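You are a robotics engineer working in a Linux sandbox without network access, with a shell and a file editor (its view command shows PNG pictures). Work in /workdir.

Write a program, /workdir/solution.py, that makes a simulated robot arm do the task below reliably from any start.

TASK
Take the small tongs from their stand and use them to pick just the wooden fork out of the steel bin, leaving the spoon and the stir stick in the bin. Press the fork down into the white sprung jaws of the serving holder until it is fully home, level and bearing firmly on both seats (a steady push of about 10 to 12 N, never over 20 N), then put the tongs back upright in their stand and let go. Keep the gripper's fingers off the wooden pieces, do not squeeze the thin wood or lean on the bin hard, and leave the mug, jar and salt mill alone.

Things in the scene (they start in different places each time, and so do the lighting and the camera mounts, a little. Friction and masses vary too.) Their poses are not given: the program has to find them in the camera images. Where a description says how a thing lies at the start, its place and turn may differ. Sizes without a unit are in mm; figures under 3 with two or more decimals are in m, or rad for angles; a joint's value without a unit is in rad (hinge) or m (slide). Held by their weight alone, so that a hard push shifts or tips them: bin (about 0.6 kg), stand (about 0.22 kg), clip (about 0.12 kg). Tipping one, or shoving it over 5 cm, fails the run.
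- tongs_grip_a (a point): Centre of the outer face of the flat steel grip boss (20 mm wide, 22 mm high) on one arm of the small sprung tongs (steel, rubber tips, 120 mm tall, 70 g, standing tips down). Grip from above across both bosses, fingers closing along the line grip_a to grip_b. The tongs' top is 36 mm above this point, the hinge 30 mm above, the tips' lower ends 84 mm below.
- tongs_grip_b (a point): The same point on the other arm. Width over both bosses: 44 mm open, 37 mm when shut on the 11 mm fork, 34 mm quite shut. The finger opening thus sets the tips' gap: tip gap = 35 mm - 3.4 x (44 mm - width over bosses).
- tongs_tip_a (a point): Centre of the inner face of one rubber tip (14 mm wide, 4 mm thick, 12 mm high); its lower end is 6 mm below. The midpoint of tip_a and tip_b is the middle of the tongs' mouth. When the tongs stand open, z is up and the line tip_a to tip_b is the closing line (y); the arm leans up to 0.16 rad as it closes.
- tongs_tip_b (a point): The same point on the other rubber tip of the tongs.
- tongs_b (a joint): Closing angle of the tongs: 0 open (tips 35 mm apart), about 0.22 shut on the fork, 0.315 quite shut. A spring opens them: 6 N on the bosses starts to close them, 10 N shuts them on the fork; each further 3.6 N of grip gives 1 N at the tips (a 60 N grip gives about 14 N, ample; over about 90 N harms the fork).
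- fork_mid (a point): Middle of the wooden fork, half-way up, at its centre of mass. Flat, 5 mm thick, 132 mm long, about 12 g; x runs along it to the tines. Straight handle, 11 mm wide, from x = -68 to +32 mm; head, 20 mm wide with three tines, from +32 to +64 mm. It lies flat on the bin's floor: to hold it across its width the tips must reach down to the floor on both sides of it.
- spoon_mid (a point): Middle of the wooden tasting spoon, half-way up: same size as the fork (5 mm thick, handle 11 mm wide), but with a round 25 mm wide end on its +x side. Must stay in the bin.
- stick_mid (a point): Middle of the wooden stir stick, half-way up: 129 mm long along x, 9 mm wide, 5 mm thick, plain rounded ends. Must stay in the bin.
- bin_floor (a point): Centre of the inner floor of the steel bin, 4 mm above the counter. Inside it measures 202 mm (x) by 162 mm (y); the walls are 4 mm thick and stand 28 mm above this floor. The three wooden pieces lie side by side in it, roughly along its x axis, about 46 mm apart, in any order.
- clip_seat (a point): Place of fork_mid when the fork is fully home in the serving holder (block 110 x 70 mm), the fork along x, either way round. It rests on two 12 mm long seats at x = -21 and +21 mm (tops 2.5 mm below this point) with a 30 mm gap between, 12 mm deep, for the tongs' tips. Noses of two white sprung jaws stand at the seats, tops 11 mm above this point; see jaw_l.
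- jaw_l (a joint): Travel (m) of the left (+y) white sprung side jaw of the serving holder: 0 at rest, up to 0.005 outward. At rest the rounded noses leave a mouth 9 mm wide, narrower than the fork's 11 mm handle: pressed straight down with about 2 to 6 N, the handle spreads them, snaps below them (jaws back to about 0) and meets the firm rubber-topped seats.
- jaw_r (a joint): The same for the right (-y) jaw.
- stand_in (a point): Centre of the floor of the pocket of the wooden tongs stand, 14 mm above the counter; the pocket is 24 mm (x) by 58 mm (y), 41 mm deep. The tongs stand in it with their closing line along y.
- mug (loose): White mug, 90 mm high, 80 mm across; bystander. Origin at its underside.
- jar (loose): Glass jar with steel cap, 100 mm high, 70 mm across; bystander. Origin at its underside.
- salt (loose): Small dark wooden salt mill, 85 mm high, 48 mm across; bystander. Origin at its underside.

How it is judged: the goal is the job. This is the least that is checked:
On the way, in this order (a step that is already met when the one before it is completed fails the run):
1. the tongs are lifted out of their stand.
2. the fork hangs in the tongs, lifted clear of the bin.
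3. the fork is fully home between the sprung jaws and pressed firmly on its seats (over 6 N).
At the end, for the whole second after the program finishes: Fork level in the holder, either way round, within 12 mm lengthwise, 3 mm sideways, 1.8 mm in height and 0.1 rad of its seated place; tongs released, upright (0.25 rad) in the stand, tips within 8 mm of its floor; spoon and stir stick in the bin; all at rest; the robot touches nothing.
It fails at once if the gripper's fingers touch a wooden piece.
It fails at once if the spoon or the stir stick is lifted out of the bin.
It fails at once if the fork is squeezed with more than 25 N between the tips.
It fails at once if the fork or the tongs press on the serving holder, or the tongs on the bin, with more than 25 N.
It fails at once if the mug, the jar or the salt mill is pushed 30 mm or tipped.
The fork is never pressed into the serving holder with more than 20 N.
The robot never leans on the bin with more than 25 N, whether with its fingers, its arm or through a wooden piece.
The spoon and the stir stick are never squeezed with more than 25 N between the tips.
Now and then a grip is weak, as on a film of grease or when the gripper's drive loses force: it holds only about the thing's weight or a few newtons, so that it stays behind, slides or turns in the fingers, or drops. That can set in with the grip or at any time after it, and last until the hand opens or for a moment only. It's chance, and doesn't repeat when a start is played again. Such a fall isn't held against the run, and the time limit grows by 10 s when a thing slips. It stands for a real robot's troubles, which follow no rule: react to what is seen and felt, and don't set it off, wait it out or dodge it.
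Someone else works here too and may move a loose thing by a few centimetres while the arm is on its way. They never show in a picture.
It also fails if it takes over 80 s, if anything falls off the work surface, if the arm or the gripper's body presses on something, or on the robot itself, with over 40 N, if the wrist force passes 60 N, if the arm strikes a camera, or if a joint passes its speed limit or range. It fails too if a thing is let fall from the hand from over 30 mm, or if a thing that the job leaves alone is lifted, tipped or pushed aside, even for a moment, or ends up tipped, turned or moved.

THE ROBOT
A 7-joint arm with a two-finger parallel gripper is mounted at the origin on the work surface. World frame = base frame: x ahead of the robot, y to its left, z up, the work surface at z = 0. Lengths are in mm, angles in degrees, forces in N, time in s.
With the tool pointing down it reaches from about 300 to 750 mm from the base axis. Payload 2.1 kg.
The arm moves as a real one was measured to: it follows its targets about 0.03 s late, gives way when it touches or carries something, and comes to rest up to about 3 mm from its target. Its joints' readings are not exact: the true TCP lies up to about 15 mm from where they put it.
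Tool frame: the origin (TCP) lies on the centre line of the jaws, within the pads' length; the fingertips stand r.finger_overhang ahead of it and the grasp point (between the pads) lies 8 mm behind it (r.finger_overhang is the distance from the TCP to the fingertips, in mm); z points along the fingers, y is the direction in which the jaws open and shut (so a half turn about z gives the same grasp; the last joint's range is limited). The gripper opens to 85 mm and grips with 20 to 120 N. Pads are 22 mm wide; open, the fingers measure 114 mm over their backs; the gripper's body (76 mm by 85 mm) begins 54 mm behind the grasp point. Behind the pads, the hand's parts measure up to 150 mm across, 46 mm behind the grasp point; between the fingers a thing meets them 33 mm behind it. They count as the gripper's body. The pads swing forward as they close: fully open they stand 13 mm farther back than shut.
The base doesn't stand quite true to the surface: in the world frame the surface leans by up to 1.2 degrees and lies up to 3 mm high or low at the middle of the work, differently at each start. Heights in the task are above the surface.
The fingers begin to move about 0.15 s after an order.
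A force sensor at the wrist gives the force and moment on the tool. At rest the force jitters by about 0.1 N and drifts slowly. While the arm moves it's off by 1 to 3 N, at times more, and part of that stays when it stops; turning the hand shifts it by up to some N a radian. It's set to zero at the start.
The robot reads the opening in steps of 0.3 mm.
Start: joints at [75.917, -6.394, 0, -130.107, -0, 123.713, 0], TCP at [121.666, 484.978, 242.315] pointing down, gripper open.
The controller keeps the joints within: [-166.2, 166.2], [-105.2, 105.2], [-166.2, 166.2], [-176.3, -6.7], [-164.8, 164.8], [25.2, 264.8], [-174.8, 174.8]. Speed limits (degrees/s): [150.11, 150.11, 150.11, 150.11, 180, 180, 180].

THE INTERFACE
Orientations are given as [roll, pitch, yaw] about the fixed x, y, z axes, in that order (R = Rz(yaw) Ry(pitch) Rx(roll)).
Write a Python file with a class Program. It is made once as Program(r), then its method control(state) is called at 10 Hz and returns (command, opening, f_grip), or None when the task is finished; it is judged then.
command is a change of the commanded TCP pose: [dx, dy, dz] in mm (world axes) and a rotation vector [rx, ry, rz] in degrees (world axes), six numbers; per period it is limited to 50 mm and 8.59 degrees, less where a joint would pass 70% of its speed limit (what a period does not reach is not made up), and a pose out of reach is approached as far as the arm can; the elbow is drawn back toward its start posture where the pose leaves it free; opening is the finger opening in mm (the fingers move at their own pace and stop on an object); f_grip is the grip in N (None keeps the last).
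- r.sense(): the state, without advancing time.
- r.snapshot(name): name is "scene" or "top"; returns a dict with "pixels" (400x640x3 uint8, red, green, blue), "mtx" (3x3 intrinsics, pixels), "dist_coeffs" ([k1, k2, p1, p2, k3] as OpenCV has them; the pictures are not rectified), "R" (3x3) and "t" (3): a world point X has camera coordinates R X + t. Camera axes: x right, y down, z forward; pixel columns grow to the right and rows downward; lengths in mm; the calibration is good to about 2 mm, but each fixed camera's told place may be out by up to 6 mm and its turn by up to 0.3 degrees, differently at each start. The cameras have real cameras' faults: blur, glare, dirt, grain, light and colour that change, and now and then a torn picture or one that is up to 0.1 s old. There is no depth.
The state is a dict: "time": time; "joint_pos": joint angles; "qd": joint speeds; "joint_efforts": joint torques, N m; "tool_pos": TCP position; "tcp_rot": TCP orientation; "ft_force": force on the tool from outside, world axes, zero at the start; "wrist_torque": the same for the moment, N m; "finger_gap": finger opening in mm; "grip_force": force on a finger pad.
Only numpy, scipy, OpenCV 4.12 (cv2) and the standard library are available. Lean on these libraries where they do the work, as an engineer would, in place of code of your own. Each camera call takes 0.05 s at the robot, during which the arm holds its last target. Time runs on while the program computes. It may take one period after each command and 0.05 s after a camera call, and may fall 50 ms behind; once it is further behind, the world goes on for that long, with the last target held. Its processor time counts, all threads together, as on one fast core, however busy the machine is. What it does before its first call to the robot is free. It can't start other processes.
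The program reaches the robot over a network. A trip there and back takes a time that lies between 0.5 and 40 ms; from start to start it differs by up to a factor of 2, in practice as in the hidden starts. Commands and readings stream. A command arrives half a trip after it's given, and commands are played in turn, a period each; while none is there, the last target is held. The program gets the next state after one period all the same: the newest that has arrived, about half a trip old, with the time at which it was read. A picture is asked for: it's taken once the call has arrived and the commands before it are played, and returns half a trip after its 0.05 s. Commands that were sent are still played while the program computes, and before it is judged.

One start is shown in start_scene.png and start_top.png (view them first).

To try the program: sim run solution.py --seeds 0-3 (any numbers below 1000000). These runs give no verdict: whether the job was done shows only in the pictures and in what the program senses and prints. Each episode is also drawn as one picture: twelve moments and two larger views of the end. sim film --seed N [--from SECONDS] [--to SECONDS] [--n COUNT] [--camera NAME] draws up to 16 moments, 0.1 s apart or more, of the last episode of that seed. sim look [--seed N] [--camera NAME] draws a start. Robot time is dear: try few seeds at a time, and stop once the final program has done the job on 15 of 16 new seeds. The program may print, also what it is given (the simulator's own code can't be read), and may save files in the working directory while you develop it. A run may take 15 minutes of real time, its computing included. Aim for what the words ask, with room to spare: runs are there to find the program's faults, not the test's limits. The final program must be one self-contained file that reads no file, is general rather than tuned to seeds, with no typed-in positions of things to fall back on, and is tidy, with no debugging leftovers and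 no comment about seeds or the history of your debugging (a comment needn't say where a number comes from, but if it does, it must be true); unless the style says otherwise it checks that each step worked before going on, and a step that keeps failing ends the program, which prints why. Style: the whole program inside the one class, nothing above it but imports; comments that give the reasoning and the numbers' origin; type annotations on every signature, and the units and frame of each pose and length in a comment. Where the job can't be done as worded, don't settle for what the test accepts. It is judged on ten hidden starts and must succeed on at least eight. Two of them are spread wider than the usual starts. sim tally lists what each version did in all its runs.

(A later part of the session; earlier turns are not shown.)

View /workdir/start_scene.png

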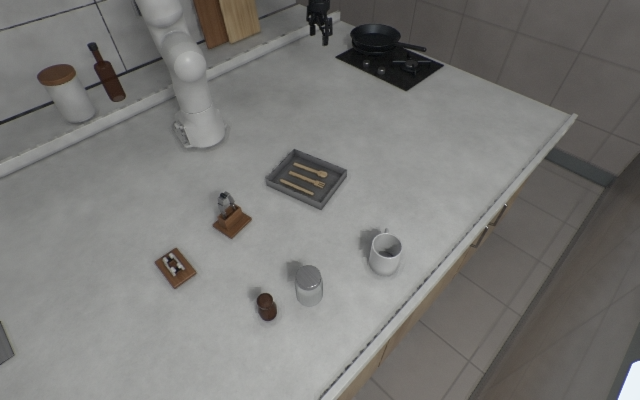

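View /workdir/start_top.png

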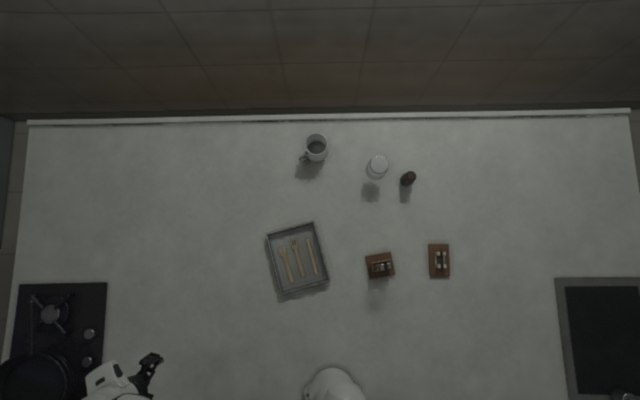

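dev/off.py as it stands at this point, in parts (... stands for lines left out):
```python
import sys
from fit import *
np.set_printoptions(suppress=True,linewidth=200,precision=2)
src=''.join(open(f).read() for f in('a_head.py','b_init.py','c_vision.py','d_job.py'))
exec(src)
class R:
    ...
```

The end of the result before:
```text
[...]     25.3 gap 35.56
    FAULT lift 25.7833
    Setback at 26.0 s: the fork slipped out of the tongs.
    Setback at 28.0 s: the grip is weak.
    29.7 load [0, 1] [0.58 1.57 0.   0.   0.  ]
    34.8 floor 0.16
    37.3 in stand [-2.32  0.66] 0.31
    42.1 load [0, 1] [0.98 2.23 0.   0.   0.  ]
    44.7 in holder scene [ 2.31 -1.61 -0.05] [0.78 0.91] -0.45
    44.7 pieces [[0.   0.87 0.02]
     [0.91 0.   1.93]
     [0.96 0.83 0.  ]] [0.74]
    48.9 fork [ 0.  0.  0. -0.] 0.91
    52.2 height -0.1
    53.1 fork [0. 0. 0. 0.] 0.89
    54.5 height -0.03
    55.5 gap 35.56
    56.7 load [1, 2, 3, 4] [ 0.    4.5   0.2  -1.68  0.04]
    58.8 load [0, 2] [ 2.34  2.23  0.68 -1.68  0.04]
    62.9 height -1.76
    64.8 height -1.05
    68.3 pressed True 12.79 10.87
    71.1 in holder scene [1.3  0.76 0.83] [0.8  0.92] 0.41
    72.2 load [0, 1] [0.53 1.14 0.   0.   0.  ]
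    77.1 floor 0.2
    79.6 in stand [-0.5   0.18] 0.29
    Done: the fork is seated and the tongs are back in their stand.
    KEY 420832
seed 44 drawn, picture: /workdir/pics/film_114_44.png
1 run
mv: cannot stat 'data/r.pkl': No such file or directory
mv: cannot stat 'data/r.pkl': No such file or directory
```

```bash
cd /workdir/dev; python3 - <<'E'
s=open('d_job.py').read()
s=s.replace('''        yield from self.rise(self.CARRY)
        if self.tongs_in_stand''','''        if self.tongs_in_stand''').replace('''        yield from self.fingers(75)
        yield from self.rise(165)''','''        yield from self.fingers(80)
        yield from self.rise(180)''')
open('d_job.py','w').write(s)
s=open('c_vision.py').read().replace("cost < 0.7 * empty","cost < 0.8 * empty"); open('c_vision.py','w').write(s)
import re
s=''.join(open(f).read() for f in('a_head.py','b_init.py','c_vision.py','d_job.py'))
s=s.replace("\n    def note(self, *a): pass\n","")
s=re.sub(r"\n *self\.note\(.*","",s)
open('../solution.py','w').write(s)
E
cat -n ../solution.py | sed -n 1,420p
```

```bash
cd /workdir; sleep 1; cat -n solution.py | sed -n '421,$p' | cut -c3- | head -c 29500
```

```text
     1	from collections import Counter
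     2	from collections.abc import Callable, Generator
     3	from itertools import permutations
     4	from typing import Any
     5	
     6	import cv2
     7	import numpy as np
     8	from scipy.optimize import approx_fprime, least_squares
     9	from scipy.spatial.transform import Rotation
    10	
    11	
    12	class Program:
    13	    """Fetch the tongs, carry the fork from the bin to the holder, press it home, put the tongs back.
    14	
    15	    Units: mm, degrees, N, s; px for pixels.
    16	
    17	    Frames:
    18	      robot frame  what the arm's readings say; up to 15 mm off the truth.
    19	      seen frame   the world as the scene camera's calibration has it, with the counter at z = 0.
    20	                   All things are located in it. A pose is [x, y, z, yaw].
    21	      hand frame   origin at the TCP, z straight up, y along the closing line.
    22	
    23	    Neither cameras nor arm are true enough for the holder's 9 mm mouth, so their errors are made
    24	    to cancel: hand and target are located in the same scene picture, by fitting box models to
    25	    it, and the one thing that a picture can't tell, the height, is found by touch.
    26	    """
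    27	
    28	    Array = np.ndarray
    29	    View = dict[str, Any]                 # a snapshot, plus "layers" (see look) and "eye"
    30	    Model = tuple[Array, Array]           # box faces [n, 6, 4, 3] in mm, and their labels [n, 6]
    31	    Steps = Generator[Array, None, Any]   # yields one command per control period
    32	
    33	    class Setback(Exception):
    34	        """A step did not work, but the job can be taken up again."""
    35	
    36	    class GiveUp(Exception):
    37	        """The job can't go on."""
    38	
    39	    # Materials, and their rough [brightness, warmth] in the pictures (the counter is [1, 0]).
    40	    PLATE, TOWER, POCKET, SEAT, RAIL, POST, NOSE, ARM_A, ARM_B, SHOULDER, HINGE, WOOD, BLACK, PAD = range(14)
    41	    COLOURS = np.array([[.5, .3], [.45, .25], [.25, .12], [.2, 0], [.9, 0], [.8, 0], [1, 0], [.65, 0], [.65, 0],
    42	                        [.75, 0], [.5, 0], [.95, .27], [.2, 0], [.4, 0]])
    43	    BLUR = {"scene": (0.8, 1.4), "top": (1.1, 2.5)}   # px, of the two layers; fitted to trial pictures
    44	    FINE = 5                                          # models are drawn at 5 x 5 samples a pixel
    45	    # Ground plans for the coarse search, as rectangles (length, width, warmth), and their height; mm.
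    46	    PLANS = {"stand": ([(80, 90, 1), (24, 58, 0)], 20), "holder": ([(110, 70, 1), (54, 34, .3)], 12),
    47	             "piece": ([(130, 12, 1)], 8)}
    48	    AREA = (220, 860, -600, 600)   # mm, seen frame: x and y range searched; the arm's reach with a margin
    49	
    50	    # Heights above the counter, mm.
    51	    BIN_FLOOR, BIN_RIM = 4, 32
    52	    POCKET_FLOOR, POCKET_RIM = 14, 55
    53	    BOSS = 98           # of the standing tongs' bosses
    54	    SEAT_TOP = 24       # block 12 (from trial pictures) + seats 12
    55	    NOSE_TOUCH = 35.5   # of the fork's underside when its edges meet the round noses, whose tops are at 37.5
    56	    CARRY = 215         # of the TCP in transit: the tongs' tips then pass 30 mm over the jar
    57	
    58	    REACH = 84       # mm from the TCP down to the tips' ends. TCP level with the bosses leaves 5 mm to the palm.
    59	    GRIP_AT = -3.5   # mm along the fork: its head must clear the noses (-5) and its middle stay within 12
    60	    GRIP = 60        # N; 14 N at the tips
    61	    PRESS = 11       # N
    62	    # Finger openings, mm. SHUT is well past the shut tongs, so that the full grip builds up.
    63	    # AJAR leaves the tips 30 mm apart, while the spring's 6 N still holds the tongs in the hand.
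    64	    SHUT, AJAR = 20, 42.7
    65	
    66	    def __init__(self, r: Any) -> None:
    67	        cv2.setNumThreads(1)
    68	        self.r = r
    69	        self.models = self.make_models()
    70	        self.loaded_stand = self.join(self.models["stand"], self.place(self.tongs_model(44, 43), (0, 0, self.BOSS, 0)))
    71	        self.poses: dict[str, np.ndarray] = {}       # seen frame
    72	        self.top_shift: dict[str, np.ndarray] = {}   # mm: a thing's x, y by the scene camera less by the top one
    73	        self.first: Program.View = {}                # the first scene picture
    74	        # mm: robot frame less seen frame. It changes over the counter, so each work site has its own.
    75	        self.site, self.biases = "stand", {"stand": np.zeros(3)}
    76	        # The load, in the hand frame (mm, degrees): how far the tongs have slid down, their tips' x and y,
    77	        # where along the fork the tips grip, and the fork's yaw.
    78	        self.load = np.zeros(5)
    79	        self.pitch = 0.0       # degrees by which the hand leans about its closing line to keep the tongs upright
    80	        self.opening = 85.0    # mm, as ordered
    81	        self.tare = 0.0        # N: the upward force read just before the last touch
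    82	        self.slack = 0         # periods for which the fingers have felt nothing
    83	        self.holding = self.has_fork = self.seated = False
    84	        self.slipped = False    # the grip has given way, and should be let go and taken afresh
    85	        self.fork_lost = False  # the fork may no longer lie where it was last seen
    86	        self.fork_clarity = 1.0  # the warmth explained when the fork was found
    87	        self.takes = self.picks = self.drops = 0   # so far: takes of the tongs, picks and drops of the fork
    88	        self.state = r.sense()
    89	        self.home = self.hand_pose()   # from here the arm hides nothing from either camera
    90	        self.job = self.run()
    91	
    92	    def control(self, state: dict[str, Any]) -> tuple[Array, float, float] | None:
    93	        self.state = state
    94	        command = next(self.job, None)
    95	        return None if command is None else (command, self.opening, self.GRIP)
    96	
    97	    # ------------------------------------------------------------------ geometry
    98	
    99	    @staticmethod
   100	    def rotate(xy: Array | tuple, yaw: float) -> Array:
   101	        return Rotation.from_euler("z", yaw, degrees=True).apply([*xy, 0])[:2]
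   102	
   103	    @staticmethod
   104	    def nearest_yaw(yaw: float, to: float = 0) -> float:
   105	        """yaw or its opposite, whichever is nearer to another yaw; degrees."""
   106	        return to + (yaw - to + 90) % 180 - 90
   107	
   108	    @staticmethod
   109	    def nearest_turn(angle: float) -> float:
   110	        """The multiple of 180 degrees nearest to an angle."""
   111	        return 180 * np.round(angle / 180)
   112	
   113	    def hand_pose(self) -> Array:
   114	        """The TCP's pose, seen frame."""
   115	        return np.r_[self.state["tool_pos"] - self.biases[self.site], self.state["tcp_rot"][2]]
   116	
   117	    def tips(self) -> Array:
   118	        """The middle of the tips' lower ends (mm, seen frame)."""
   119	        hand = self.hand_pose()
   120	        return hand[:3] + np.r_[self.rotate(self.load[1:3], hand[3]), -self.REACH - self.load[0]]
   121	
   122	    def for_tips(self, xy: Array, z: float, yaw: float) -> Array:
   123	        """The TCP pose that brings the tips to x, y, z; all in the seen frame."""
   124	        return np.r_[xy - self.rotate(self.load[1:3], yaw), z + self.REACH + self.load[0], yaw]
   125	
   126	    def carried_fork(self) -> Array:
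   127	        """The pose of the fork in the tongs, seen frame."""
   128	        yaw = self.hand_pose()[3] + self.load[4]
   129	        return np.r_[self.tips() - np.r_[self.rotate((self.load[3], 0), yaw), 0], yaw]
   130	
   131	    def visit(self, site: str) -> None:
   132	        """Switch to a work site's bias; a new site starts with the stand's."""
   133	        self.biases.setdefault(site, self.biases["stand"].copy())
   134	        self.site = site
   135	
   136	    def set_height(self, z: float) -> None:
   137	        """A touch has shown the tips to be at height z (mm, seen frame): slide the bias along the line of sight."""
   138	        ray = self.tips() - self.first["eye"]
   139	        self.biases[self.site] -= ray * (z - self.tips()[2]) / ray[2]
   140	
   141	    # ------------------------------------------------------------------ box models
   142	
   143	    @staticmethod
   144	    def box(material: int, centre: tuple, size: tuple, roll: float = 0, shaded: bool = True) -> Model:
   145	        """A box (mm), rolled about x (degrees). Each face of a shaded box gets its own colour."""
   146	        square = np.array([[1, -1, -1], [1, 1, -1], [1, 1, 1], [1, -1, 1]]) / 2
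   147	        cube = np.array([np.roll(square * [s, s, 1], axis, 1) for axis in range(3) for s in (1, -1)])
   148	        faces = (cube * size) @ Rotation.from_euler("x", roll, degrees=True).as_matrix().T + centre
   149	        return faces[None], 6 * material + np.arange(6)[None] * shaded
   150	
   151	    def bar(self, material: int, a: tuple, b: tuple, width: float, thick: float, shaded: bool = False) -> Model:
   152	        """A bar from a to b, both (y, z) in mm; its width lies along x."""
   153	        dy, dz = np.subtract(b, a)
   154	        return self.box(material, (0, *np.add(a, b) / 2), (width, thick, np.hypot(dy, dz)),
   155	                        -np.degrees(np.arctan2(dy, dz)), shaded)
   156	
   157	    @staticmethod
   158	    def join(*models: Model) -> Model:
   159	        return np.concatenate([m[0] for m in models]), np.concatenate([m[1] for m in models])
   160	
   161	    @staticmethod
   162	    def place(model: Model, pose: Array | tuple, pitch: float = 0) -> Model:
   163	        """Pitch a model about its own y axis (degrees), then put it at a pose of the parent frame."""
   164	        turn = Rotation.from_euler("yz", [pitch, pose[3]], degrees=True).as_matrix()
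   165	        return model[0] @ turn.T + np.asarray(pose[:3]), model[1]
   166	
   167	    def make_models(self) -> dict[str, Model]:
   168	        """Rigid things, in mm, origin under the middle. Sizes the task leaves out come from trial pictures."""
   169	        box = self.box
   170	        holder = [box(self.PLATE, (0, 0, 6), (110, 70, 12))]
   171	        for s in (1, -1):
   172	            holder += [box(self.SEAT, (21 * s, 0, 18), (12, 22, 12), shaded=False),
   173	                       *[box(self.RAIL, (x, 14.3 * s, 15.2), (18, 5, 6)) for x in (-18, 0, 18)],
   174	                       *[box(self.POST, (x, 13.3 * s, 25), (12, 4, 12)) for x in (-21, 21)],
   175	                       *[box(self.NOSE, (x, 9.2 * s, 33), (12, 9.4, 9.4)) for x in (-21, 21)]]
   176	        stand = [box(self.PLATE, (0, 0, 4.7), (80, 90, 9.4)), box(self.TOWER, (0, 0, 32.2), (33, 67, 45.6)),
   177	                 box(self.POCKET, (0, 0, 55), (24, 58, .01), shaded=False)]
   178	
   179	        def wood(x0: float, x1: float, width: float, y: float = 0) -> Program.Model:
   180	            return box(self.WOOD, ((x0 + x1) / 2, y, 2.5), (x1 - x0, width, 5))
   181	
   182	        # Long parts come in short lengths, so that they sort well by depth.
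   183	        handle = [wood(x, x + 20, 11) for x in range(-68, 32, 20)]
   184	        fork = handle + [wood(32, 44, 20)] + [wood(44, 64, 4, y) for y in (-8, 0, 8)]
   185	        bowl = [wood(x, x + 3, 2 * np.sqrt(12.5 ** 2 - max(abs(x - 45) - 4, 0) ** 2)) for x in range(30, 63, 3)]
   186	        spoon = [wood(-64.5, 30, 11)] + bowl
   187	        # Hand frame: generous bounds of the flange and of the wrist's handle, which only hide things.
   188	        wrist = [self.place(box(self.BLACK, centre, size), (0, 0, 0, -45))
   189	                 for centre, size in (((0, 0, 160), (84, 84, 90)), ((48, 0, 190), (96, 80, 70)))]
   190	        parts = {"holder": holder, "stand": stand, "fork": fork, "spoon": spoon, "stick": [wood(-66, 62, 9)],
   191	                 "wrist": wrist}
   192	        return {name: self.join(*boxes) for name, boxes in parts.items()}
   193	
   194	    def tongs_model(self, width: float, length: float = 81.5) -> Model:
   195	        """The tongs at a width over the bosses, down to a length below them; origin between the bosses; mm.
   196	
   197	        At full length they are 84 mm, but look about 81.5 in the blurred pictures.
   198	        """
   199	        boss, tip = width / 2, (35 - 3.4 * (44 - width)) / 2 + 2
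   200	        parts = [self.box(self.HINGE, (0, 0, 30.5), (14, 11, 11), shaded=False)]
   201	        for s, steel in ((1, self.ARM_A), (-1, self.ARM_B)):
   202	            depths = np.linspace(11, length, 5)
   203	            arm = np.c_[s * np.interp(depths, [0, 84], [boss - 5, tip + 1.6]), -depths]
   204	            parts += [self.bar(self.SHOULDER, (s * 9, 29), (s * (boss - 3), 10), 14, 3, True),
   205	                      self.box(steel, (0, s * (boss - 2.8), 0), (20, 3.5, 22)),
   206	                      *[self.bar(steel, low, high, 14, 2, True) for high, low in zip(arm, arm[1:])]]
   207	            if length > 72:   # the rubber shares the gripper's colour, which keeps the fit on the dark tips
   208	                parts.append(self.box(self.BLACK, (0, s * (tip + .3), 6 - length), (14, 4, 12), shaded=False))
   209	        return self.join(*parts)
   210	
   211	    def hand_model(self) -> Model:
   212	        """The gripper at its present opening (hand frame, mm): parallelogram links, fitted to trial pictures."""
   213	        half = self.state["finger_gap"] / 2
   214	        out = half - 5.7
   215	        down = np.sqrt(57.5 ** 2 - out ** 2)
   216	        tip = 57.2 - down - self.r.finger_overhang
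   217	        swing = np.arctan2(down, out) - np.arctan2(44, 37)
   218	        parts = [self.box(self.BLACK, (0, 0, 99), (34, 56, 60), shaded=False)]
   219	        for s in (1, -1):
   220	            elbow = np.array([s * (30.6 + 32.7 * np.cos(swing)), 96.9 - 32.7 * np.sin(swing)])
   221	            knuckle, root = np.array([s * (half + 24.6), tip + 49]), (s * (half + 7.5), tip + 44.5)
   222	            extra = 0.06 * (knuckle - elbow)
   223	            parts += [self.bar(self.BLACK, (s * 30.6, 96.9), elbow, 9, 10),
   224	                      self.bar(self.BLACK, elbow - extra, knuckle + extra, 24, 11),
   225	                      self.bar(self.BLACK, (s * 13.2, 90.9), (s * (half + 7.5), tip + 41), 25, 11),
   226	                      self.bar(self.BLACK, knuckle, root, 10.5, 13.4),
   227	                      self.box(self.BLACK, (0, s * (half + 9.4), tip + 26.3), (14, 5.8, 35.4), shaded=False),
   228	                      self.box(self.PAD, (0, s * (half + 3.25), tip + 18.75), (22, 6.5, 37.5))]
   229	        return self.place(self.join(*parts), np.zeros(4), self.state["tcp_rot"][1])
   230	
   231	    def load_model(self, load: Array) -> Model:
   232	        """What the hand carries (hand frame, mm); see __init__ for the parts of a load."""
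   233	        slide, x, y, grip_at, twist = load
   234	        # Under load the fingers read 1.3 mm less than the width over the bosses.
   235	        faces, labels = self.tongs_model(min(self.state["finger_gap"] + 1.3, 44))
   236	        lean = Rotation.from_rotvec(np.array([y, -x, 0]) / self.REACH).as_matrix()
   237	        tongs = faces @ lean.T - [0, 0, slide], labels
   238	        if not self.has_fork:
   239	            return tongs
   240	        fork = self.place(self.models["fork"], (-grip_at, 0, 0, 0))
   241	        return self.join(tongs, self.place(fork, (x, y, -self.REACH - slide, twist)))
   242	
   243	    # ------------------------------------------------------------------ pictures
   244	
   245	    def look(self, camera: str = "scene", triples: int = 1) -> View:
   246	        """Brightness and warmth (red minus blue) relative to the counter around each pixel.
   247	
   248	        Warmth shows wood only: shadows, steel and the arm are grey.
   249	        """
   250	        shots = [self.r.snapshot(camera) for _ in range(3 * triples)]
   251	        a, b, c = (np.array([shot["pixels"] for shot in shots[k::3]]) for k in range(3))
   252	        # The median of three drops a torn or stale picture; the mean of several such medians lowers the grain.
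   253	        pixels = np.maximum(np.minimum(a, b), np.minimum(np.maximum(a, b), c)).mean(0, dtype=np.float32)
   254	        small = cv2.resize(pixels, None, fx=.25, fy=.25, interpolation=cv2.INTER_AREA)
   255	        small = cv2.medianBlur(small.round().astype(np.uint8), 35)   # 140 px: far wider than any of the things
   256	        counter = cv2.resize(cv2.GaussianBlur(small.astype(np.float32), (0, 0), 3), pixels.shape[1::-1])
   257	        view = dict(shots[0], camera=camera)
   258	        view["layers"] = cv2.transform(pixels / np.maximum(counter, 10), np.array([[.3, .59, .11], [1, 0, -1]]))
   259	        view["eye"] = -view["R"].T @ view["t"]   # mm, the camera's place
   260	        return view
   261	
   262	    @staticmethod
   263	    def project(view: View, points: Array) -> Array:
   264	        """Pixels [..., 2] of points [..., 3] (mm, seen frame)."""
   265	        pixels, _ = cv2.projectPoints(np.asarray(points, float).reshape(-1, 3), cv2.Rodrigues(view["R"])[0],
   266	                                      view["t"], view["mtx"], view["dist_coeffs"])
   267	        return pixels.reshape(*np.shape(points)[:-1], 2)
   268	
   269	    def plan_view(self, view: View, area: tuple, z: float, cell: float) -> Array:
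   270	        """The layers on the plane at height z over (x0, x1, y0, y1); rows run along y, columns along x; mm."""
   271	        xs, ys = np.arange(area[0], area[1], cell), np.arange(area[2], area[3], cell)
   272	        lens, turn = view["mtx"], view["R"]
   273	        to_camera = np.c_[turn[:, 0] * cell, turn[:, 1] * cell, turn @ [xs[0], ys[0], z] + view["t"]]
   274	        maps = cv2.initUndistortRectifyMap(lens, view["dist_coeffs"], np.linalg.inv(to_camera), np.eye(3),
   275	                                           (len(xs), len(ys)), cv2.CV_32FC1)
   276	        return cv2.remap(view["layers"], *maps, cv2.INTER_LINEAR, borderValue=(1, 0))
   277	
   278	    def search(self, views: list[View], kind: str, count: int, area: tuple = AREA) -> list[Array]:
   279	        """Rough poses (seen frame) of the best matches to a ground plan, best first."""
   280	        rectangles, z = self.PLANS[kind]
   281	        cell, half = 3, 26   # mm a cell, about a pixel; cells from a template's centre to its edge
   282	        area = np.add(area, cell * half * np.array([-1, 1, -1, 1]))
   283	        warmths = [self.plan_view(view, area, z, cell)[..., 1].copy() for view in views]
   284	        x, y = np.meshgrid(*[cell * np.arange(-half, half + 1.)] * 2)
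   285	        yaws = np.arange(-90, 90, 7.5 if kind == "piece" else 15)
   286	        scores = []
   287	        for yaw in np.radians(yaws):
   288	            along, across = abs(x * np.cos(yaw) + y * np.sin(yaw)), abs(y * np.cos(yaw) - x * np.sin(yaw))
   289	            template = np.zeros(x.shape, np.float32)
   290	            for length, width, warmth in rectangles:
   291	                template[(along < length / 2) & (across < width / 2)] = warmth
   292	            window = ((along < rectangles[0][0] / 2 + 12) & (across < rectangles[0][1] / 2 + 14)).astype(np.float32)
   293	            template = cv2.GaussianBlur(template, (0, 0), 1.3)
   294	            template = (template - np.average(template, weights=window)) * window
   295	            template, window = template / np.linalg.norm(template), window / window.sum()
   296	            total = 0
   297	            for n, image in enumerate(warmths):
   298	                match, mean, square = (cv2.matchTemplate(i, k, cv2.TM_CCORR) for i, k in (
   299	                    (image, template), (image, window), (image ** 2, window)))
   300	                # Normalised correlation, with a floor under the contrast so that noise can't score.
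   301	                score = match * np.sqrt(window.max() / (abs(square - mean ** 2) + .015 ** 2))
   302	                # The first view sets the position; the other may disagree with it by some 10 mm.
   303	                total = total + (cv2.dilate(score, np.ones((7, 7))) if n else score)
   304	            scores.append(total)
   305	        best, which = np.max(scores, 0), np.argmax(scores, 0)
   306	        poses = []
   307	        for _ in range(count):
   308	            row, col = np.unravel_index(best.argmax(), best.shape)
   309	            yaw = float(yaws[which[row, col]])
   310	            poses.append(np.array([area[0] + cell * (col + half), area[2] + cell * (row + half), 0, yaw]))
   311	            size = (rectangles[0][0] * 1.6 / cell, (rectangles[0][1] + 25) / cell)
   312	            cv2.fillConvexPoly(best, cv2.boxPoints(((int(col), int(row)), size, yaw)).astype(np.int32), -1)
   313	        return poses
   314	
   315	    def draw(self, view: View, model: Model, window: tuple, labels: Array) -> Array:
   316	        """The share of each pixel of a window (x, y, w, h; px) that the background and each label cover."""
   317	        faces, names = model
   318	        x, y, w, h = window
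   319	        depth = np.linalg.norm(faces.mean((1, 2)) - view["eye"], axis=1)
   320	        material = names[:, 0] // 6
   321	        order = np.argsort(np.where(material <= self.POCKET, material - 1e5, -depth))   # bases, then far to near
   322	        quads = (self.project(view, faces[order]).reshape(-1, 4, 2) - [x - .5, y - .5]) * self.FINE - .5
   323	        a, b = quads[:, 2] - quads[:, 0], quads[:, 3] - quads[:, 1]
   324	        facing = a[:, 0] * b[:, 1] < a[:, 1] * b[:, 0]
   325	        canvas = np.zeros((h * self.FINE, w * self.FINE), np.uint8)
   326	        inks = np.searchsorted(labels, names[order].ravel()[facing]) + 1
   327	        for quad, ink in zip(np.round(quads[facing] * 16).astype(np.int32), inks.tolist()):
   328	            cv2.fillConvexPoly(canvas, quad, ink, shift=4)
   329	        n = len(labels) + 1
   330	        bins = (np.arange(h * self.FINE) // self.FINE * w * n)[:, None] + np.arange(w * self.FINE) // self.FINE * n
   331	        counts = np.bincount((bins + canvas).ravel(), minlength=h * w * n)
   332	        return counts.reshape(h, w, n).astype(np.float32) / self.FINE ** 2
   333	
   334	    def surround(self, view: View, model: Model, margin: int) -> tuple[tuple, Array]:
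   335	        """A window (x, y, w, h; px) around a model, and the mask of its pixels within a margin (px) of it."""
   336	        corners = self.project(view, model[0]).reshape(-1, 2).astype(int)
   337	        low = np.maximum(corners.min(0) - margin, 0)
   338	        high = np.minimum(corners.max(0) + margin + 2, view["layers"].shape[1::-1])
   339	        if min(high - low) <= 2 * margin:
   340	            raise self.Setback("something that I need to see is outside the picture")
   341	        window = (*low, *(high - low))
   342	        shape = (self.draw(view, model, window, np.unique(model[1]))[..., 0] < 1).astype(np.uint8)
   343	        mask = cv2.dilate(shape, cv2.getStructuringElement(cv2.MORPH_ELLIPSE, (2 * margin + 1,) * 2))
   344	        for part in self.project(view, self.place(self.models["wrist"], self.hand_pose(), self.pitch)[0]):
   345	            cv2.fillConvexPoly(mask, cv2.convexHull((part.reshape(-1, 2) - low).astype(np.int32)), 0)
   346	        if mask.sum() < 60:
   347	            raise self.Setback("my wrist hides something that I need to see")
   348	        return window, mask > 0
   349	
   350	    def fit(self, view: View, build: Callable[[Array], Model], start: Array, region: tuple[tuple, Array],
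   351	            rounds: int = 10, backdrop: bool = False) -> tuple[Array, float, Array]:
   352	        """Adjust a model's parameters (mm and degrees) until it looks like the picture within a region.
   353	
   354	        The faces' colours are solved for at each try, so the light does not matter. With backdrop,
   355	        the first picture stands in for whatever lies behind the model. Returns the parameters,
   356	        the remaining cost, and for each layer the share of its contrast that the model explains.
   357	        """
   358	        (x, y, w, h), mask = region
   359	        labels = np.unique(build(start)[1])
   360	        seen = view["layers"][y:y + h, x:x + w][mask]
   361	        behind = self.first["layers"][y:y + h, x:x + w][mask] - [1, 0]
   362	        usual = np.r_[[[1, 0]], self.COLOURS[labels // 6], [[1, 1]]]
   363	        weights = (0.3, 1)   # brightness has three times the contrast, and shadows and glints in it
   364	
   365	        def residuals(params: np.ndarray) -> np.ndarray:
   366	            cover = self.draw(view, build(params), region[0], labels)
   367	            out = []
   368	            for layer, blur in enumerate(self.BLUR[view["camera"]]):
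   369	                mix = cv2.GaussianBlur(cover, (int(2.2 * blur) * 2 + 3,) * 2, blur)[mask]
   370	                mix = np.c_[mix, mix[:, 0] * behind[:, layer] * backdrop]
   371	                miss = seen[:, layer] - mix @ usual[:, layer]
   372	                # The ridge keeps tiny faces near their usual colour.
   373	                change = np.linalg.solve(mix.T @ mix + 0.3 * np.eye(len(usual)), mix.T @ miss)
   374	                out.append(weights[layer] * (mix @ change - miss))
   375	            return np.concatenate(out)
   376	
   377	        start = np.asarray(start, float)
   378	
   379	        def slopes(d: np.ndarray) -> np.ndarray:
   380	            # Central differences over +-0.6 mm or degrees: wider than a drawing sample, so they are smooth.
   381	            return np.array([residuals(start + 5 * d + e) - residuals(start + 5 * d - e)
   382	                             for e in 0.6 * np.eye(len(d))]).T * 5 / 1.2
   383	
   384	        # In units of 5 mm from the start, which is then the solver's first step limit.
   385	        result = least_squares(lambda d: residuals(start + 5 * d), 0 * start, slopes,
   386	                               loss="soft_l1", f_scale=0.02, ftol=3e-3, xtol=0.01, max_nfev=rounds)
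   387	        explained = 1 - np.mean(result.fun.reshape(2, -1) ** 2, 1) / (seen * weights).var(0)
   388	        return start + 5 * result.x, result.cost, explained
   389	
   390	    # ------------------------------------------------------------------ finding things
   391	
   392	    def locate(self, view: View, model: Model, pose: Array, margin: int = 5) -> tuple[Array, float]:
   393	        """Refine a level wooden thing's pose (seen frame) at a fixed height. Also returns the warmth explained.
   394	
   395	        The hand and its load are drawn too when they come into it.
   396	        """
   397	        near = np.linalg.norm(self.hand_pose()[:2] - pose[:2]) < 120
   398	        arm = [self.place(self.join(self.hand_model(), self.load_model(self.load)), self.hand_pose())
   399	               ] if near and self.holding else []
   400	        for _ in range(3):
   401	            (x, y, yaw), _, explained = self.fit(
   402	                view, lambda p: self.join(self.place(model, (p[0], p[1], pose[2], p[2])), *arm), pose[[0, 1, 3]],
   403	                self.surround(view, self.place(model, pose), margin))
   404	            pose, before = np.array([x, y, pose[2], yaw]), pose
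   405	            if np.linalg.norm(pose - before) < 4:
   406	                break
   407	        return pose, explained[1]
   408	
   409	    def find_stations(self, scene: View, top: View) -> None:
   410	        """Locate the stand and the holder, and learn how far the two cameras disagree."""
   411	        models = {"stand": self.loaded_stand, "holder": self.models["holder"]}
   412	        fits = {name: [(*self.locate(scene, model, pose), pose) for pose in self.search([top, scene], name, 2)]
   413	                for name, model in models.items()}
   414	        # Their plans are much alike, so take the best pair of fits that are not the same thing.
   415	        pairs = [(a, b) for a in fits["stand"] for b in fits["holder"] if np.linalg.norm(a[0][:2] - b[0][:2]) > 70]
   416	        pair = max(pairs, key=lambda p: p[0][1] + p[1][1], default=None)
   417	        if pair is None or min(pair[0][1], pair[1][1]) < 0.5:
   418	            raise self.Setback("I can't make out the stand and the holder")
   419	        for (name, model), (pose, _, rough) in zip(models.items(), pair):
   420	            self.poses[name] = pose
```

```text
 421	            self.top_shift[name] = (pose - self.locate(top, model, rough)[0])[:2]
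 422	
 423	    def find_fork(self, scene: View, top: View) -> None:
 424	        """Locate the three wooden pieces and tell which is the fork, and which way its tines point."""
 425	        names = ("fork", "spoon", "stick")
 426	        rough = [pose + [0, 0, self.BIN_FLOOR, 0] for pose in self.search([top, scene], "piece", 6)
 427	                 if all(np.linalg.norm(pose[:2] - self.poses[n][:2]) > 65 for n in ("stand", "holder"))][:3]
 428	        if len(rough) < 3:
 429	            raise self.Setback("I can't make out three wooden pieces")
 430	        costs, poses = np.zeros((3, 3, 2)), np.zeros((3, 3, 2, 4))   # by piece, name and way round
 431	        for i, guess in enumerate(rough):
 432	            for c, view in enumerate((top, scene)):
 433	                start = guess + np.r_[self.top_shift["stand"] * c, 0, 0]
 434	                line, _ = self.locate(view, self.models["stick"], start, margin=4)
 435	                ways = [line, line + [0, 0, 0, 180]]
 436	                region = self.surround(view, self.join(*[self.place(self.models["spoon"], w) for w in ways]), 2)
 437	                for j, name in enumerate(names):
 438	                    for k, way in enumerate(ways):
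 439	                        p, cost, _ = self.fit(view, lambda q: self.place(self.models[name], (*q[:2], way[2], q[2])),
 440	                                              way[[0, 1, 3]], region, rounds=2)
 441	                        poses[i, j, k] = p[0], p[1], way[2], p[2]   # the scene camera's comes last and stays
 442	                        costs[i, j, k] += np.log(cost)   # logarithms: a noisy view counts for less
 443	        misfit = costs.min(2)
 444	        order = min(permutations(range(3)), key=lambda o: misfit[o, range(3)].sum())
 445	        i = order[0]
 446	        if misfit[i, 0] > misfit[i].min() + 0.3:
 447	            raise self.Setback("none of the wooden pieces looks like the fork")
 448	        self.poses["fork"], self.fork_clarity = self.locate(scene, self.models["fork"], poses[i, 0, costs[i, 0].argmin()], 3)
 449	
 450	    def track(self, view: View, name: str, model: Model) -> float:
 451	        """Find the stand or the holder again, as someone may have moved it. Returns how far it has gone (mm)."""
 452	        old = self.poses[name]
 453	        pose, explained = self.locate(view, model, old)
 454	        if explained < 0.85 or np.linalg.norm(pose - old) > 4:
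 455	            rough = self.search([view], name, 1, np.repeat(old[:2], 2) + [-70, 70, -70, 70])[0]
 456	            rough[3] = self.nearest_yaw(rough[3], old[3])
 457	            pose, explained = max((pose, explained), self.locate(view, model, rough), key=lambda found: found[1])
 458	        if explained < 0.5:
 459	            raise self.Setback(f"I can't make out the {name}")
 460	        self.poses[name] = pose
 461	        return float(np.linalg.norm(pose[:2] - old[:2]))
 462	
 463	    def find_hand(self, view: View) -> None:
 464	        """Set the bias in x and y so that the hand stands where the picture shows it."""
 465	        hand, pose = self.hand_model(), self.hand_pose()
 466	        (x, y, w, h), mask = self.surround(view, self.place(hand, pose), 3)
 467	        # First slide the dark outline over the picture, up to 14 px (about 40 mm) each way.
 468	        outline = self.draw(view, self.place(hand, pose), (x, y, w, h), np.unique(hand[1]))[..., 0].copy()
 469	        padded = np.pad(np.minimum(view["layers"][..., 0], .8), 14, mode="edge")
 470	        match = cv2.matchTemplate(padded[y:y + h + 28, x:x + w + 28], outline, cv2.TM_CCOEFF_NORMED,
 471	                                  mask=mask.astype(np.uint8))
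 472	        shift = np.subtract(cv2.minMaxLoc(np.nan_to_num(match, posinf=0))[3], 14)
 473	        pose[:2] += np.linalg.solve(approx_fprime(pose[:2], lambda p: self.project(view, np.r_[p, pose[2]]), 1), shift)
 474	        whole = self.join(hand, self.load_model(self.load)) if self.holding else hand
 475	        pose[:2], _, explained = self.fit(view, lambda p: self.place(whole, (*p, *pose[2:])), pose[:2],
 476	                                          self.surround(view, self.place(hand, pose), 3), backdrop=self.site != "air")
 477	        if explained[0] < 0.45:
 478	            raise self.Setback("I can't make out my hand")
 479	        self.biases[self.site] = self.state["tool_pos"] - pose[:3]
 480	
 481	    def find_load(self, view: View, free: list[int], starts: list[Array]) -> None:
 482	        """Fit some parts of the load (see __init__), from the best of several whole loads to start with."""
 483	        hand, pose = self.hand_model(), self.hand_pose()
 484	        region = self.surround(view, self.place(self.join(*map(self.load_model, starts)), pose), 4)
 485	
 486	        def attempt(start: np.ndarray, rounds: int) -> tuple[float, np.ndarray]:
 487	            load = start.astype(float)
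 488	
 489	            def build(params: np.ndarray) -> Program.Model:
 490	                load[free] = params
 491	                return self.place(self.join(hand, self.load_model(load)), pose)
 492	
 493	            load[free], cost, _ = self.fit(view, build, start[free], region, rounds, backdrop=self.site != "air")
 494	            return cost, load
 495	
 496	        best = min((attempt(start, 2) for start in starts), key=lambda tried: tried[0])[1]
 497	        self.load = attempt(best, 10)[1]
 498	
 499	    def check_slide(self, view: View) -> None:
 500	        """Seen end on, measure the shut tongs' sideways lean, and whether they have slid down in the fingers."""
 501	        before = self.load
 502	        # After 21 mm the bosses leave the pads.
 503	        self.find_load(view, [0, 2], [np.r_[slide, before[1], y, before[3:]] for slide in (0, 8, 16) for y in (-3, 3)])
 504	        if self.load[0] - before[0] < 7:   # less than that may be the fit's error, and the next touch takes it up
 505	            self.load[0] = before[0]
 506	
 507	    def find_fork_over_holder(self, view: View) -> None:
 508	        """Fit the carried fork and the holder under it together."""
 509	        hand, pose = self.hand_model(), self.hand_pose()
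 510	
 511	        def parts(p: np.ndarray) -> tuple[np.ndarray, np.ndarray]:
 512	            return np.r_[self.load[0], p[:2], self.load[3], p[2]], np.r_[p[3:5], 0, p[5]]
 513	
 514	        def build(p: np.ndarray) -> Program.Model:
 515	            load, holder = parts(p)
 516	            return self.join(self.place(self.join(hand, self.load_model(load)), pose),
 517	                             self.place(self.models["holder"], holder))
 518	
 519	        for _ in range(3):
 520	            start = np.r_[self.load[[1, 2, 4]], self.poses["holder"][[0, 1, 3]]]
 521	            wood = self.join(self.place(self.models["fork"], self.carried_fork()),
 522	                             self.place(self.models["holder"], self.poses["holder"]))
 523	            found, _, explained = self.fit(view, build, start, self.surround(view, wood, 4))
 524	            self.load, self.poses["holder"] = parts(found)
 525	            if abs(found - start).max() < 3:
 526	                break
 527	        if explained[1] < 0.5:
 528	            raise self.Setback("I can't make out the fork over the holder")
 529	
 530	    def fork_in_holder(self, view: View, holder: Array) -> tuple[Array, float]:
 531	        """Where the fork is in the holder's own frame, if at seat height: [x, y, yaw], and the warmth explained.
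 532	
 533	        holder is the holder's rough pose as this view has it.
 534	        """
 535	        def build(p: np.ndarray) -> Program.Model:
 536	            fork = self.place(self.models["fork"], (p[0], p[1], self.SEAT_TOP, p[2]))
 537	            return self.place(self.join(self.models["holder"], fork), (p[3], p[4], 0, p[5]))
 538	
 539	        found = np.r_[0, 0, self.nearest_turn(self.poses["fork"][3] - holder[3]), holder[[0, 1, 3]]]
 540	        for _ in range(2):
 541	            found, _, explained = self.fit(view, build, found, self.surround(view, build(found), 4))
 542	        # The block alone explains most of the warmth, so the fork must also beat its absence.
 543	        region = self.surround(view, build(found), 2)
 544	        empty = self.fit(view, lambda p: self.place(self.models["holder"], (*p, 0, found[5])), found[3:5], region, 1)[1]
 545	        share = 1 - self.fit(view, lambda p: build(np.r_[found[:3], p, found[5]]), found[3:5], region, 1)[1] / empty
 546	        return found[:3], share
 547	
 548	    def tongs_in_stand(self, view: View) -> Array | None:
 549	        """x, y (mm, seen frame) of the standing tongs' bosses; None if the stand looks empty."""
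 550	        stand, tongs = self.poses["stand"], self.tongs_model(44, 43)
 551	        base = self.place(self.models["stand"], stand)
 552	
 553	        def build(p: np.ndarray) -> Program.Model:
 554	            return self.join(base, self.place(self.place(tongs, (*p, self.BOSS, 0)), stand))
 555	
 556	        starts = [np.array([x, 0.]) for x in (0, -9, 9)]   # they can lean that far across the pocket
 557	        region = self.surround(view, self.place(self.place(tongs, (0, 0, self.BOSS, 0)), stand), 5)
 558	        shift, cost, _ = min((self.fit(view, build, start, region, 5) for start in starts), key=lambda found: found[1])
 559	        empty = self.fit(view, lambda p: self.place(self.models["stand"], (*p, *stand[2:])), stand[:2], region, 1)[1]
 560	        return stand[:2] + self.rotate(shift, stand[3]) if cost < 0.8 * empty and all(abs(shift) < (17, 11)) else None
 561	
 562	    def free_spot(self, top: View) -> Array:
 563	        """x, y (mm, seen frame) of bare counter 110 mm from the stand, if possible on the robot's side."""
 564	        centre = self.poses["stand"][:2]
 565	        spots = []
 566	        for turn in range(-90, 91, 15):
 567	            spot = centre - self.rotate(110 * centre / np.linalg.norm(centre), turn)
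 568	            patch = self.plan_view(top, np.repeat(spot - self.top_shift["stand"], 2) + [-50, 50, -65, 65], 10, 3)
 569	            clutter = abs(patch - cv2.GaussianBlur(patch, (0, 0), 3)).mean((0, 1)) @ [1, 5]
 570	            spots.append((clutter + abs(turn) / 6000 + (np.linalg.norm(spot) < 300), *spot))
 571	        return np.array(min(spots)[1:])
 572	
 573	    # ------------------------------------------------------------------ moving
 574	
 575	    def step(self, command: Array) -> Steps:
 576	        """One control period, after which the fingers must still hold what they should."""
 577	        yield command
 578	        if not self.holding:
 579	            return
 580	        # At full grip the fingers read about 32.7 mm on the shut tongs and 35.5 mm with the fork in them.
 581	        gap = self.state["finger_gap"]
 582	        self.slack = self.slack + 1 if self.state["grip_force"] < 0.3 else 0
 583	        if gap < 30 or self.slack > 3:
 584	            self.fork_lost |= self.has_fork
 585	            self.holding = self.has_fork = False
 586	            raise self.Setback("the tongs slipped out of my fingers")
 587	        if self.has_fork and not 34.2 < gap < 38:
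 588	            # Left behind on the floor, it is still where it was; from higher up it may be anywhere.
 589	            self.has_fork, self.fork_lost = False, self.site != "bin" or self.tips()[2] > self.BIN_RIM
 590	            self.drops += 1
 591	            self.slipped = self.drops > 1
 592	            raise self.Setback("the fork slipped out of the tongs")
 593	
 594	    def wait(self, periods: int) -> Steps:
 595	        for _ in range(periods):
 596	            yield from self.step(np.zeros(6))
 597	
 598	    def move(self, goal: Array | tuple, speed: float = 300, within: float = np.inf) -> Steps:
 599	        """Go straight to a TCP pose (seen frame) at a mean speed (mm/s), then trim until within some mm of it."""
 600	        turn = Rotation.from_euler("xyz", [180, self.pitch, goal[3]], degrees=True)
 601	        calm = self.state["ft_force"]
 602	        for _ in range(3):
 603	            now = Rotation.from_euler("xyz", self.state["tcp_rot"], degrees=True)
 604	            change = np.r_[goal[:3] - self.hand_pose()[:3], (turn * now.inv()).as_rotvec(degrees=True)]
 605	            periods = int(max(10 * np.linalg.norm(change[:3]) / speed + 2, np.linalg.norm(change[3:]) / 4))
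 606	            for share in np.diff(-np.cos(np.linspace(0, np.pi, periods + 1)) / 2):
 607	                yield from self.step(change * share)
 608	                force = self.state["ft_force"]
 609	                if min(np.linalg.norm(force), np.linalg.norm(force - calm)) > 10:   # motion alone gives up to 5 N
 610	                    yield -change * share
 611	                    raise self.Setback("I bumped into something")
 612	            yield from self.wait(2)
 613	            if np.linalg.norm(goal[:3] - self.hand_pose()[:3]) < within:
 614	                return
 615	
 616	    def rise(self, z: float, speed: float = 200) -> Steps:
 617	        """Go straight up or down to TCP height z (mm, seen frame)."""
 618	        x, y, _, yaw = self.hand_pose()
 619	        yield from self.move((x, y, z, yaw), speed)
 620	
 621	    def touch(self, goal: Array, doubt: float, speed: float, force: float) -> Steps:
 622	        """Sink toward a TCP pose (seen frame) until the upward force has grown by some N.
 623	
 624	        Contact is expected within doubt (mm) of the pose's height, where the speed (mm/s) applies;
 625	        above that it is 25 mm/s. Returns how far above the pose the contact came, in mm.
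 626	        """
 627	        forces = [self.state["ft_force"][2]]
 628	        while (miss := goal[:3] - self.hand_pose()[:3])[2] < doubt + 5:
 629	            # The arm drifts about 1 mm sideways as it starts; steer that out.
 630	            sink = 2.5 if -miss[2] > doubt + 4 else speed / 10
 631	            yield from self.step(np.r_[np.clip(0.3 * miss[:2], -.3, .3), -sink, 0, 0, 0])
 632	            self.tare = np.median(forces[-9:])   # the sensor's offset wanders, so only a quick rise counts
 633	            forces.append(self.state["ft_force"][2])
 634	            # A slight rise must last two readings, and can't be told from the jolt of starting.
 635	            if self.push() > force + 0.8 or (len(forces) > 4 and min(forces[-2:]) > self.tare + force):
 636	                yield from self.wait(1)
 637	                return self.hand_pose()[2] - goal[2]
 638	        raise self.Setback(f"I felt nothing where I expected to, at the {self.site}")
 639	
 640	    def push(self) -> float:
 641	        """The downward push (N) since the last touch."""
 642	        return self.state["ft_force"][2] - self.tare
 643	
 644	    def unload(self) -> Steps:
 645	        """Ease off until the contact force is gone; the arm gives way like a spring of 2 to 4 N/mm."""
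 646	        for _ in range(20):
 647	            if self.push() < 0.6:
 648	                return
 649	            yield from self.step(np.r_[0, 0, np.clip(0.2 * self.push(), .5, 1.5), 0, 0, 0])
 650	
 651	    def fingers(self, opening: float) -> Steps:
 652	        """Order an opening (mm) and wait until the fingers stand still.
 653	
 654	        Where they work the tongs they go at 15 mm/s: the tips move 3.4 times as fast, and would flick things.
 655	        """
 656	        start, end = np.clip([self.state["finger_gap"], opening], 34, 48)
 657	        for self.opening in np.linspace(start, end, int(abs(end - start) / 1.5), endpoint=False):
 658	            yield from self.wait(1)
 659	        self.opening = opening
 660	        yield from self.wait(2)
 661	        for _ in range(15):
 662	            before = self.state["finger_gap"]
 663	            yield from self.wait(1)
 664	            if abs(self.state["finger_gap"] - before) < 0.2:
 665	                break
 666	
 667	    # ------------------------------------------------------------------ the tongs
 668	
 669	    def feel_counter(self, top: View) -> Steps:
 670	        """Touch the counter beside the stand with shut fingers, which fixes the height there."""
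 671	        self.opening = 0
 672	        yaw = self.nearest_yaw(self.poses["stand"][3])
 673	        spot = self.free_spot(top)
 674	        yield from self.move((*spot, 190, yaw), 400)
 675	        if self.track(self.look(), "stand", self.loaded_stand) > 10:
 676	            spot = self.free_spot(top)
 677	            yield from self.move((*spot, 190, yaw))
 678	        # The arm's 15 mm and the counter's lean make the height uncertain by about 22 mm.
 679	        goal = np.r_[spot, self.r.finger_overhang, yaw]
 680	        yield from self.move(goal + [0, 0, 28, 0], 200)
 681	        yield from self.wait(1)
 682	        self.biases["stand"][2] += yield from self.touch(goal, 25, 8, 1.2)
 683	        yield from self.unload()
 684	        self.poses["bare"] = np.r_[spot, 0, 0]
 685	        self.opening = 80
 686	        yield from self.rise(165)
 687	
 688	    def take_tongs(self) -> Steps:
 689	        """Grip the standing tongs across their bosses and lift them out."""
 690	        self.visit("stand")
 691	        self.opening, self.pitch, self.load = 80, 0.0, np.zeros(5)
 692	        for _ in range(4):
 693	            stand = self.poses["stand"]
 694	            yield from self.move((*stand[:2], 165, self.nearest_yaw(stand[3])))
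 695	            view = self.look()
 696	            self.find_hand(view)
 697	            if self.track(view, "stand", self.loaded_stand) < 8:
 698	                break
 699	        # Until they have been handled, the tongs stand in the middle of the pocket.
 700	        xy = self.tongs_in_stand(view) if self.takes else self.poses["stand"][:2]
 701	        if xy is None:
 702	            raise self.GiveUp("the tongs have fallen outside their stand, and I can't pick up lying tongs")
 703	        self.takes += 1
 704	        yaw = self.nearest_yaw(self.poses["stand"][3])
 705	        yield from self.move((*xy, 152, yaw))
 706	        yield from self.move((*xy, self.BOSS, yaw), 80, within=1)
 707	        # Hold them by their spring alone, eight times their weight: shut tips would drag the stand along.
 708	        yield from self.fingers(self.AJAR)
 709	        if self.state["grip_force"] < 2:
 710	            raise self.Setback("my fingers did not find the tongs")
 711	        self.holding, self.slipped, self.slack = True, False, 0
 712	        yield from self.rise(self.CARRY, 150)
 713	        yield from self.inspect_tongs()
 714	        if self.load[0] > 9:
 715	            self.slipped = True
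 716	            raise self.Setback("the tongs have slid down in my fingers")
 717	
 718	    def inspect_tongs(self) -> Steps:
 719	        """Measure how the open, empty tongs hang in the fingers. Returns the picture.
 720	
 721	        Steel hardly shows against the bin, so the tips are held where the camera sees bare counter behind
 722	        them, and turned half sideways to it, so that a slide and a swing look different.
 723	        """
 724	        self.visit("air")
 725	        self.opening = self.AJAR
 726	        bare = self.poses["bare"][:3]
 727	        sight = self.first["eye"] - bare
 728	        xy = bare[:2] + sight[:2] * (self.CARRY - self.REACH) / sight[2]
 729	        for _ in range(3):
 730	            yield from self.move((*xy, self.CARRY, np.degrees(np.arctan2(sight[1], sight[0])) + 40))
 731	            view = self.look()
 732	            self.find_hand(view)
 733	            self.find_load(view, [0, 1], [np.r_[slide, x, 0, 0, 0] for slide in (0, 8, 16) for x in (0, -10, 10)])
 734	            if abs(self.load[1]) < 7:
 735	                break
 736	            # They hang askew: lean the hand to right them.
 737	            self.pitch = np.clip(self.pitch + np.degrees(np.arctan2(self.load[1], self.REACH)), -25, 25)
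 738	            self.load[1] = 0
 739	        if abs(self.load[0]) < 5:   # within the fit's error
 740	            self.load[0] = 0
 741	        return view
 742	
 743	    def shut_tongs(self) -> Steps:
 744	        yield from self.fingers(self.SHUT)
 745	        if self.state["grip_force"] < self.GRIP / 2:
 746	            self.slipped = True
 747	            raise self.Setback("the grip is weak")
 748	
 749	    def return_tongs(self) -> Steps:
 750	        """Stand the tongs in their pocket and let go."""
 751	        view = yield from self.inspect_tongs()
 752	        self.track(view, "stand", self.models["stand"])
 753	        # With the bias that took them out, the error of that grip cancels; so trust a small offset only by half.
 754	        self.visit("stand")
 755	        self.load[1] /= 2
 756	        stand = self.poses["stand"]
 757	        yaw = self.nearest_yaw(stand[3])
 758	        yield from self.move((*stand[:2], self.CARRY - 15, yaw))
 759	        for nudge in (0, 4, -4):   # mm across the pocket, which leaves 5 mm each way
 760	            floor = self.for_tips(stand[:2] + self.rotate((nudge, 0), yaw), self.POCKET_FLOOR, yaw)
 761	            yield from self.move(floor + [0, 0, self.POCKET_RIM - self.POCKET_FLOOR + 10, 0], 120)
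 762	            if self.track(self.look(), "stand", self.models["stand"]) > 6:
 763	                raise self.Setback("the stand has been moved")
 764	            early = yield from self.touch(floor, 7, 10, 1.5)
 765	            yield from self.unload()
 766	            if early < 20:   # the rim is 41 mm up; the tongs can have slid by less than half that
 767	                break
 768	            yield from self.rise(self.hand_pose()[2] + 8)
 769	        else:
 770	            raise self.Setback("the tongs missed the pocket")
 771	        self.holding = self.slipped = False
 772	        yield from self.fingers(80)
 773	        yield from self.rise(180)
 774	
 775	    # ------------------------------------------------------------------ the fork
 776	
 777	    def find_fork_again(self) -> Steps:
 778	        """Stand aside and look for the fork. Returns whether it lies along the holder's jaws."""
 779	        yield from self.move(self.home, 400)
 780	        scene, top = self.look(), self.look("top")
 781	        self.track(scene, "holder", self.models["holder"])
 782	        (x, y, yaw), share = self.fork_in_holder(scene, self.poses["holder"])
 783	        if share > 0.1 and abs(x) < 20 and abs(y) < 8 and abs(self.nearest_yaw(yaw)) < 8:
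 784	            return True
 785	        self.find_fork(scene, top)
 786	        self.fork_lost = False
 787	        return False
 788	
 789	    def sight_fork(self) -> tuple[Array, float]:
 790	        """Look at the hand and the lying fork. Returns x, y (mm, seen frame) and yaw for the tips."""
 791	        view, old = self.look(), self.poses["fork"]
 792	        self.find_hand(view)
 793	        fork, explained = self.locate(view, self.models["fork"], old, 3)
 794	        if explained < 0.6 * self.fork_clarity or np.linalg.norm(fork - old) > 14:
 795	            self.fork_lost = True
 796	            raise self.Setback("the fork is not where I saw it")
 797	        self.poses["fork"] = fork
 798	        return fork[:2] + self.rotate((self.GRIP_AT, 0), fork[3]), self.nearest_yaw(fork[3])
 799	
 800	    def pick_fork(self) -> Steps:
 801	        """Straddle the fork with the tips down on the floor, shut the tongs and lift it."""
 802	        self.visit("bin")
 803	        fork = self.poses["fork"]
 804	        xy, yaw = fork[:2], self.nearest_yaw(fork[3])
 805	        yield from self.move((*xy, self.CARRY, yaw))
 806	        # A second try has the tips 5 mm closer, in case one of them came down on a neighbour.
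 807	        self.opening = self.AJAR - 1.5 * (self.picks % 2)
 808	        self.picks += 1
 809	        self.load[2] = 0   # the tongs lean sideways only while shut
 810	        yield from self.move(self.for_tips(xy, self.BIN_RIM + 14, yaw), 150)
 811	        # The first touch corrects the height, and with it the aim; a second one must agree.
 812	        for tries in range(4):
 813	            xy, yaw = self.sight_fork()
 814	            yield from self.move(self.for_tips(xy, self.tips()[2], yaw), 80)
 815	            early = yield from self.touch(self.for_tips(xy, self.BIN_FLOOR, yaw), 10, 6 if tries else 9, 1.0)
 816	            self.set_height(self.BIN_RIM if early > 18 else self.BIN_FLOOR)
 817	            yield from self.unload()
 818	            if tries and abs(early) < 1.5:
 819	                break
 820	            yield from self.rise(self.hand_pose()[2] + (8 if early > 18 else 2.5))
 821	        else:
 822	            raise self.Setback("the tips did not get down to the floor beside the fork")
 823	        yield from self.shut_tongs()
 824	        gap = self.state["finger_gap"]
 825	        if not 34.6 < gap < 36.8:
 826	            yield from self.fingers(self.AJAR)
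 827	            if 33.4 < gap < 34.6:   # its 5 mm thickness: after a fall it stands on edge, so brush it over
 828	                yield from self.rise(self.hand_pose()[2] + 7)
 829	                yield from self.move(self.hand_pose() + np.r_[self.rotate((0, 18), yaw), 0, 0], 60)
 830	            raise self.Setback("the tongs did not shut on the fork's handle")
 831	        self.has_fork = True
 832	        self.load[3:] = self.GRIP_AT, self.nearest_turn(self.poses["fork"][3] - yaw)
 833	        yield from self.rise(self.CARRY, 150)
 834	        # Over the bin the camera sees the fork from the side, which shows best where along it the tips are.
 835	        view = self.look()
 836	        self.find_hand(view)
 837	        hang = self.load[:3]
 838	        self.find_load(view, [1, 2, 3, 4], [self.load + [0, 0, y, 0, 0] for y in (0, -4, 4, -10)])
 839	        self.load[:3] = hang   # from this side, a slide and a sideways lean look alike
 840	
 841	    def aim_at_holder(self, z: float, nudge: tuple = (0, 0)) -> Array:
 842	        """Look, and return the TCP pose (seen frame) that lines the fork up with the jaws at height z.
 843	
 844	        nudge is x, y in the holder's frame; mm.
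 845	        """
 846	        view = self.look()
 847	        self.find_hand(view)
 848	        self.find_fork_over_holder(view)
 849	        holder, fork = self.poses["holder"], self.carried_fork()
 850	        fork_yaw = self.nearest_yaw(holder[3], fork[3])
 851	        # An error in the grip's place is shared between the tips (8 mm of room) and the fork (8.5 mm).
 852	        lengthwise = self.rotate(((self.load[3] - self.GRIP_AT) / 2, 0), fork_yaw)
 853	        goal = self.for_tips(holder[:2] + lengthwise + self.rotate(nudge, holder[3]), z, fork_yaw - self.load[4])
 854	        goal[3] = (goal[3] + 180) % 360 - 180
 855	        return goal
 856	
 857	    def press(self, firm_below: float) -> Steps:
 858	        """Push down until PRESS has been steady for 0.8 s. False if stopped above TCP height firm_below (mm)."""
 859	        steady = 0
 860	        for _ in range(100):
 861	            error = self.push() - self.PRESS
 862	            steady = steady + 1 if abs(error) < 0.8 else 0
 863	            if error > -1 and self.hand_pose()[2] > firm_below:
 864	                return False
 865	            if steady == 8:
 866	                return True
 867	            # At most 7 mm/s, so that meeting the seats adds under 6 N before the next reading counts.
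 868	            yield from self.step(np.r_[0, 0, np.clip(0.12 * error, -.7, .7), 0, 0, 0])
 869	        return False
 870	
 871	    def rest_on_noses(self, nudge: tuple) -> Steps:
 872	        """Lower the fork until it touches the noses, lined up. Returns the TCP pose (seen frame) for that.
 873	
 874	        The first touch corrects the height, and with it the aim; it is done when a touch brings no surprise.
 875	        """
 876	        for tries in range(5):
 877	            goal = self.aim_at_holder(self.NOSE_TOUCH, nudge)
 878	            shift = np.linalg.norm(goal[:2] - self.hand_pose()[:2])
 879	            yield from self.move(goal + [0, 0, 5 if tries else 10, 0], 80)
 880	            early = yield from self.touch(goal, 10, 7, 0.55)   # slick noses give way at little more than 1 N
 881	            if early < -8:   # the fork has gone past the noses unfelt, and this is the seats
 882	                return goal
 883	            self.set_height(self.NOSE_TOUCH)
 884	            if tries and abs(early) < 2.5 and shift < 5:
 885	                return goal + [0, 0, early, 0]
 886	            yield from self.rise(self.hand_pose()[2] + 4)
 887	        raise self.Setback("I can't line the fork up with the jaws")
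 888	
 889	    def seat_fork(self) -> Steps:
 890	        """Bring the fork over the holder, press it home and let go of it."""
 891	        self.visit("holder")
 892	        holder = self.poses["holder"]
 893	        yield from self.move((*holder[:2], self.CARRY, self.nearest_yaw(holder[3])))
 894	        view = self.look()
 895	        self.find_hand(view)
 896	        self.check_slide(view)
 897	        self.track(view, "holder", self.models["holder"])
 898	        for _ in range(3):
 899	            holder = self.poses["holder"]
 900	            yield from self.move(self.for_tips(holder[:2], self.NOSE_TOUCH + 20, self.nearest_yaw(holder[3])), 150)
 901	            if self.track(self.look(), "holder", self.models["holder"]) < 6:
 902	                break
 903	        # Should the fork catch on a nose although it looks lined up, try a little to each side.
 904	        for nudge in ((0, 0), (0, 0), (0, 2
```

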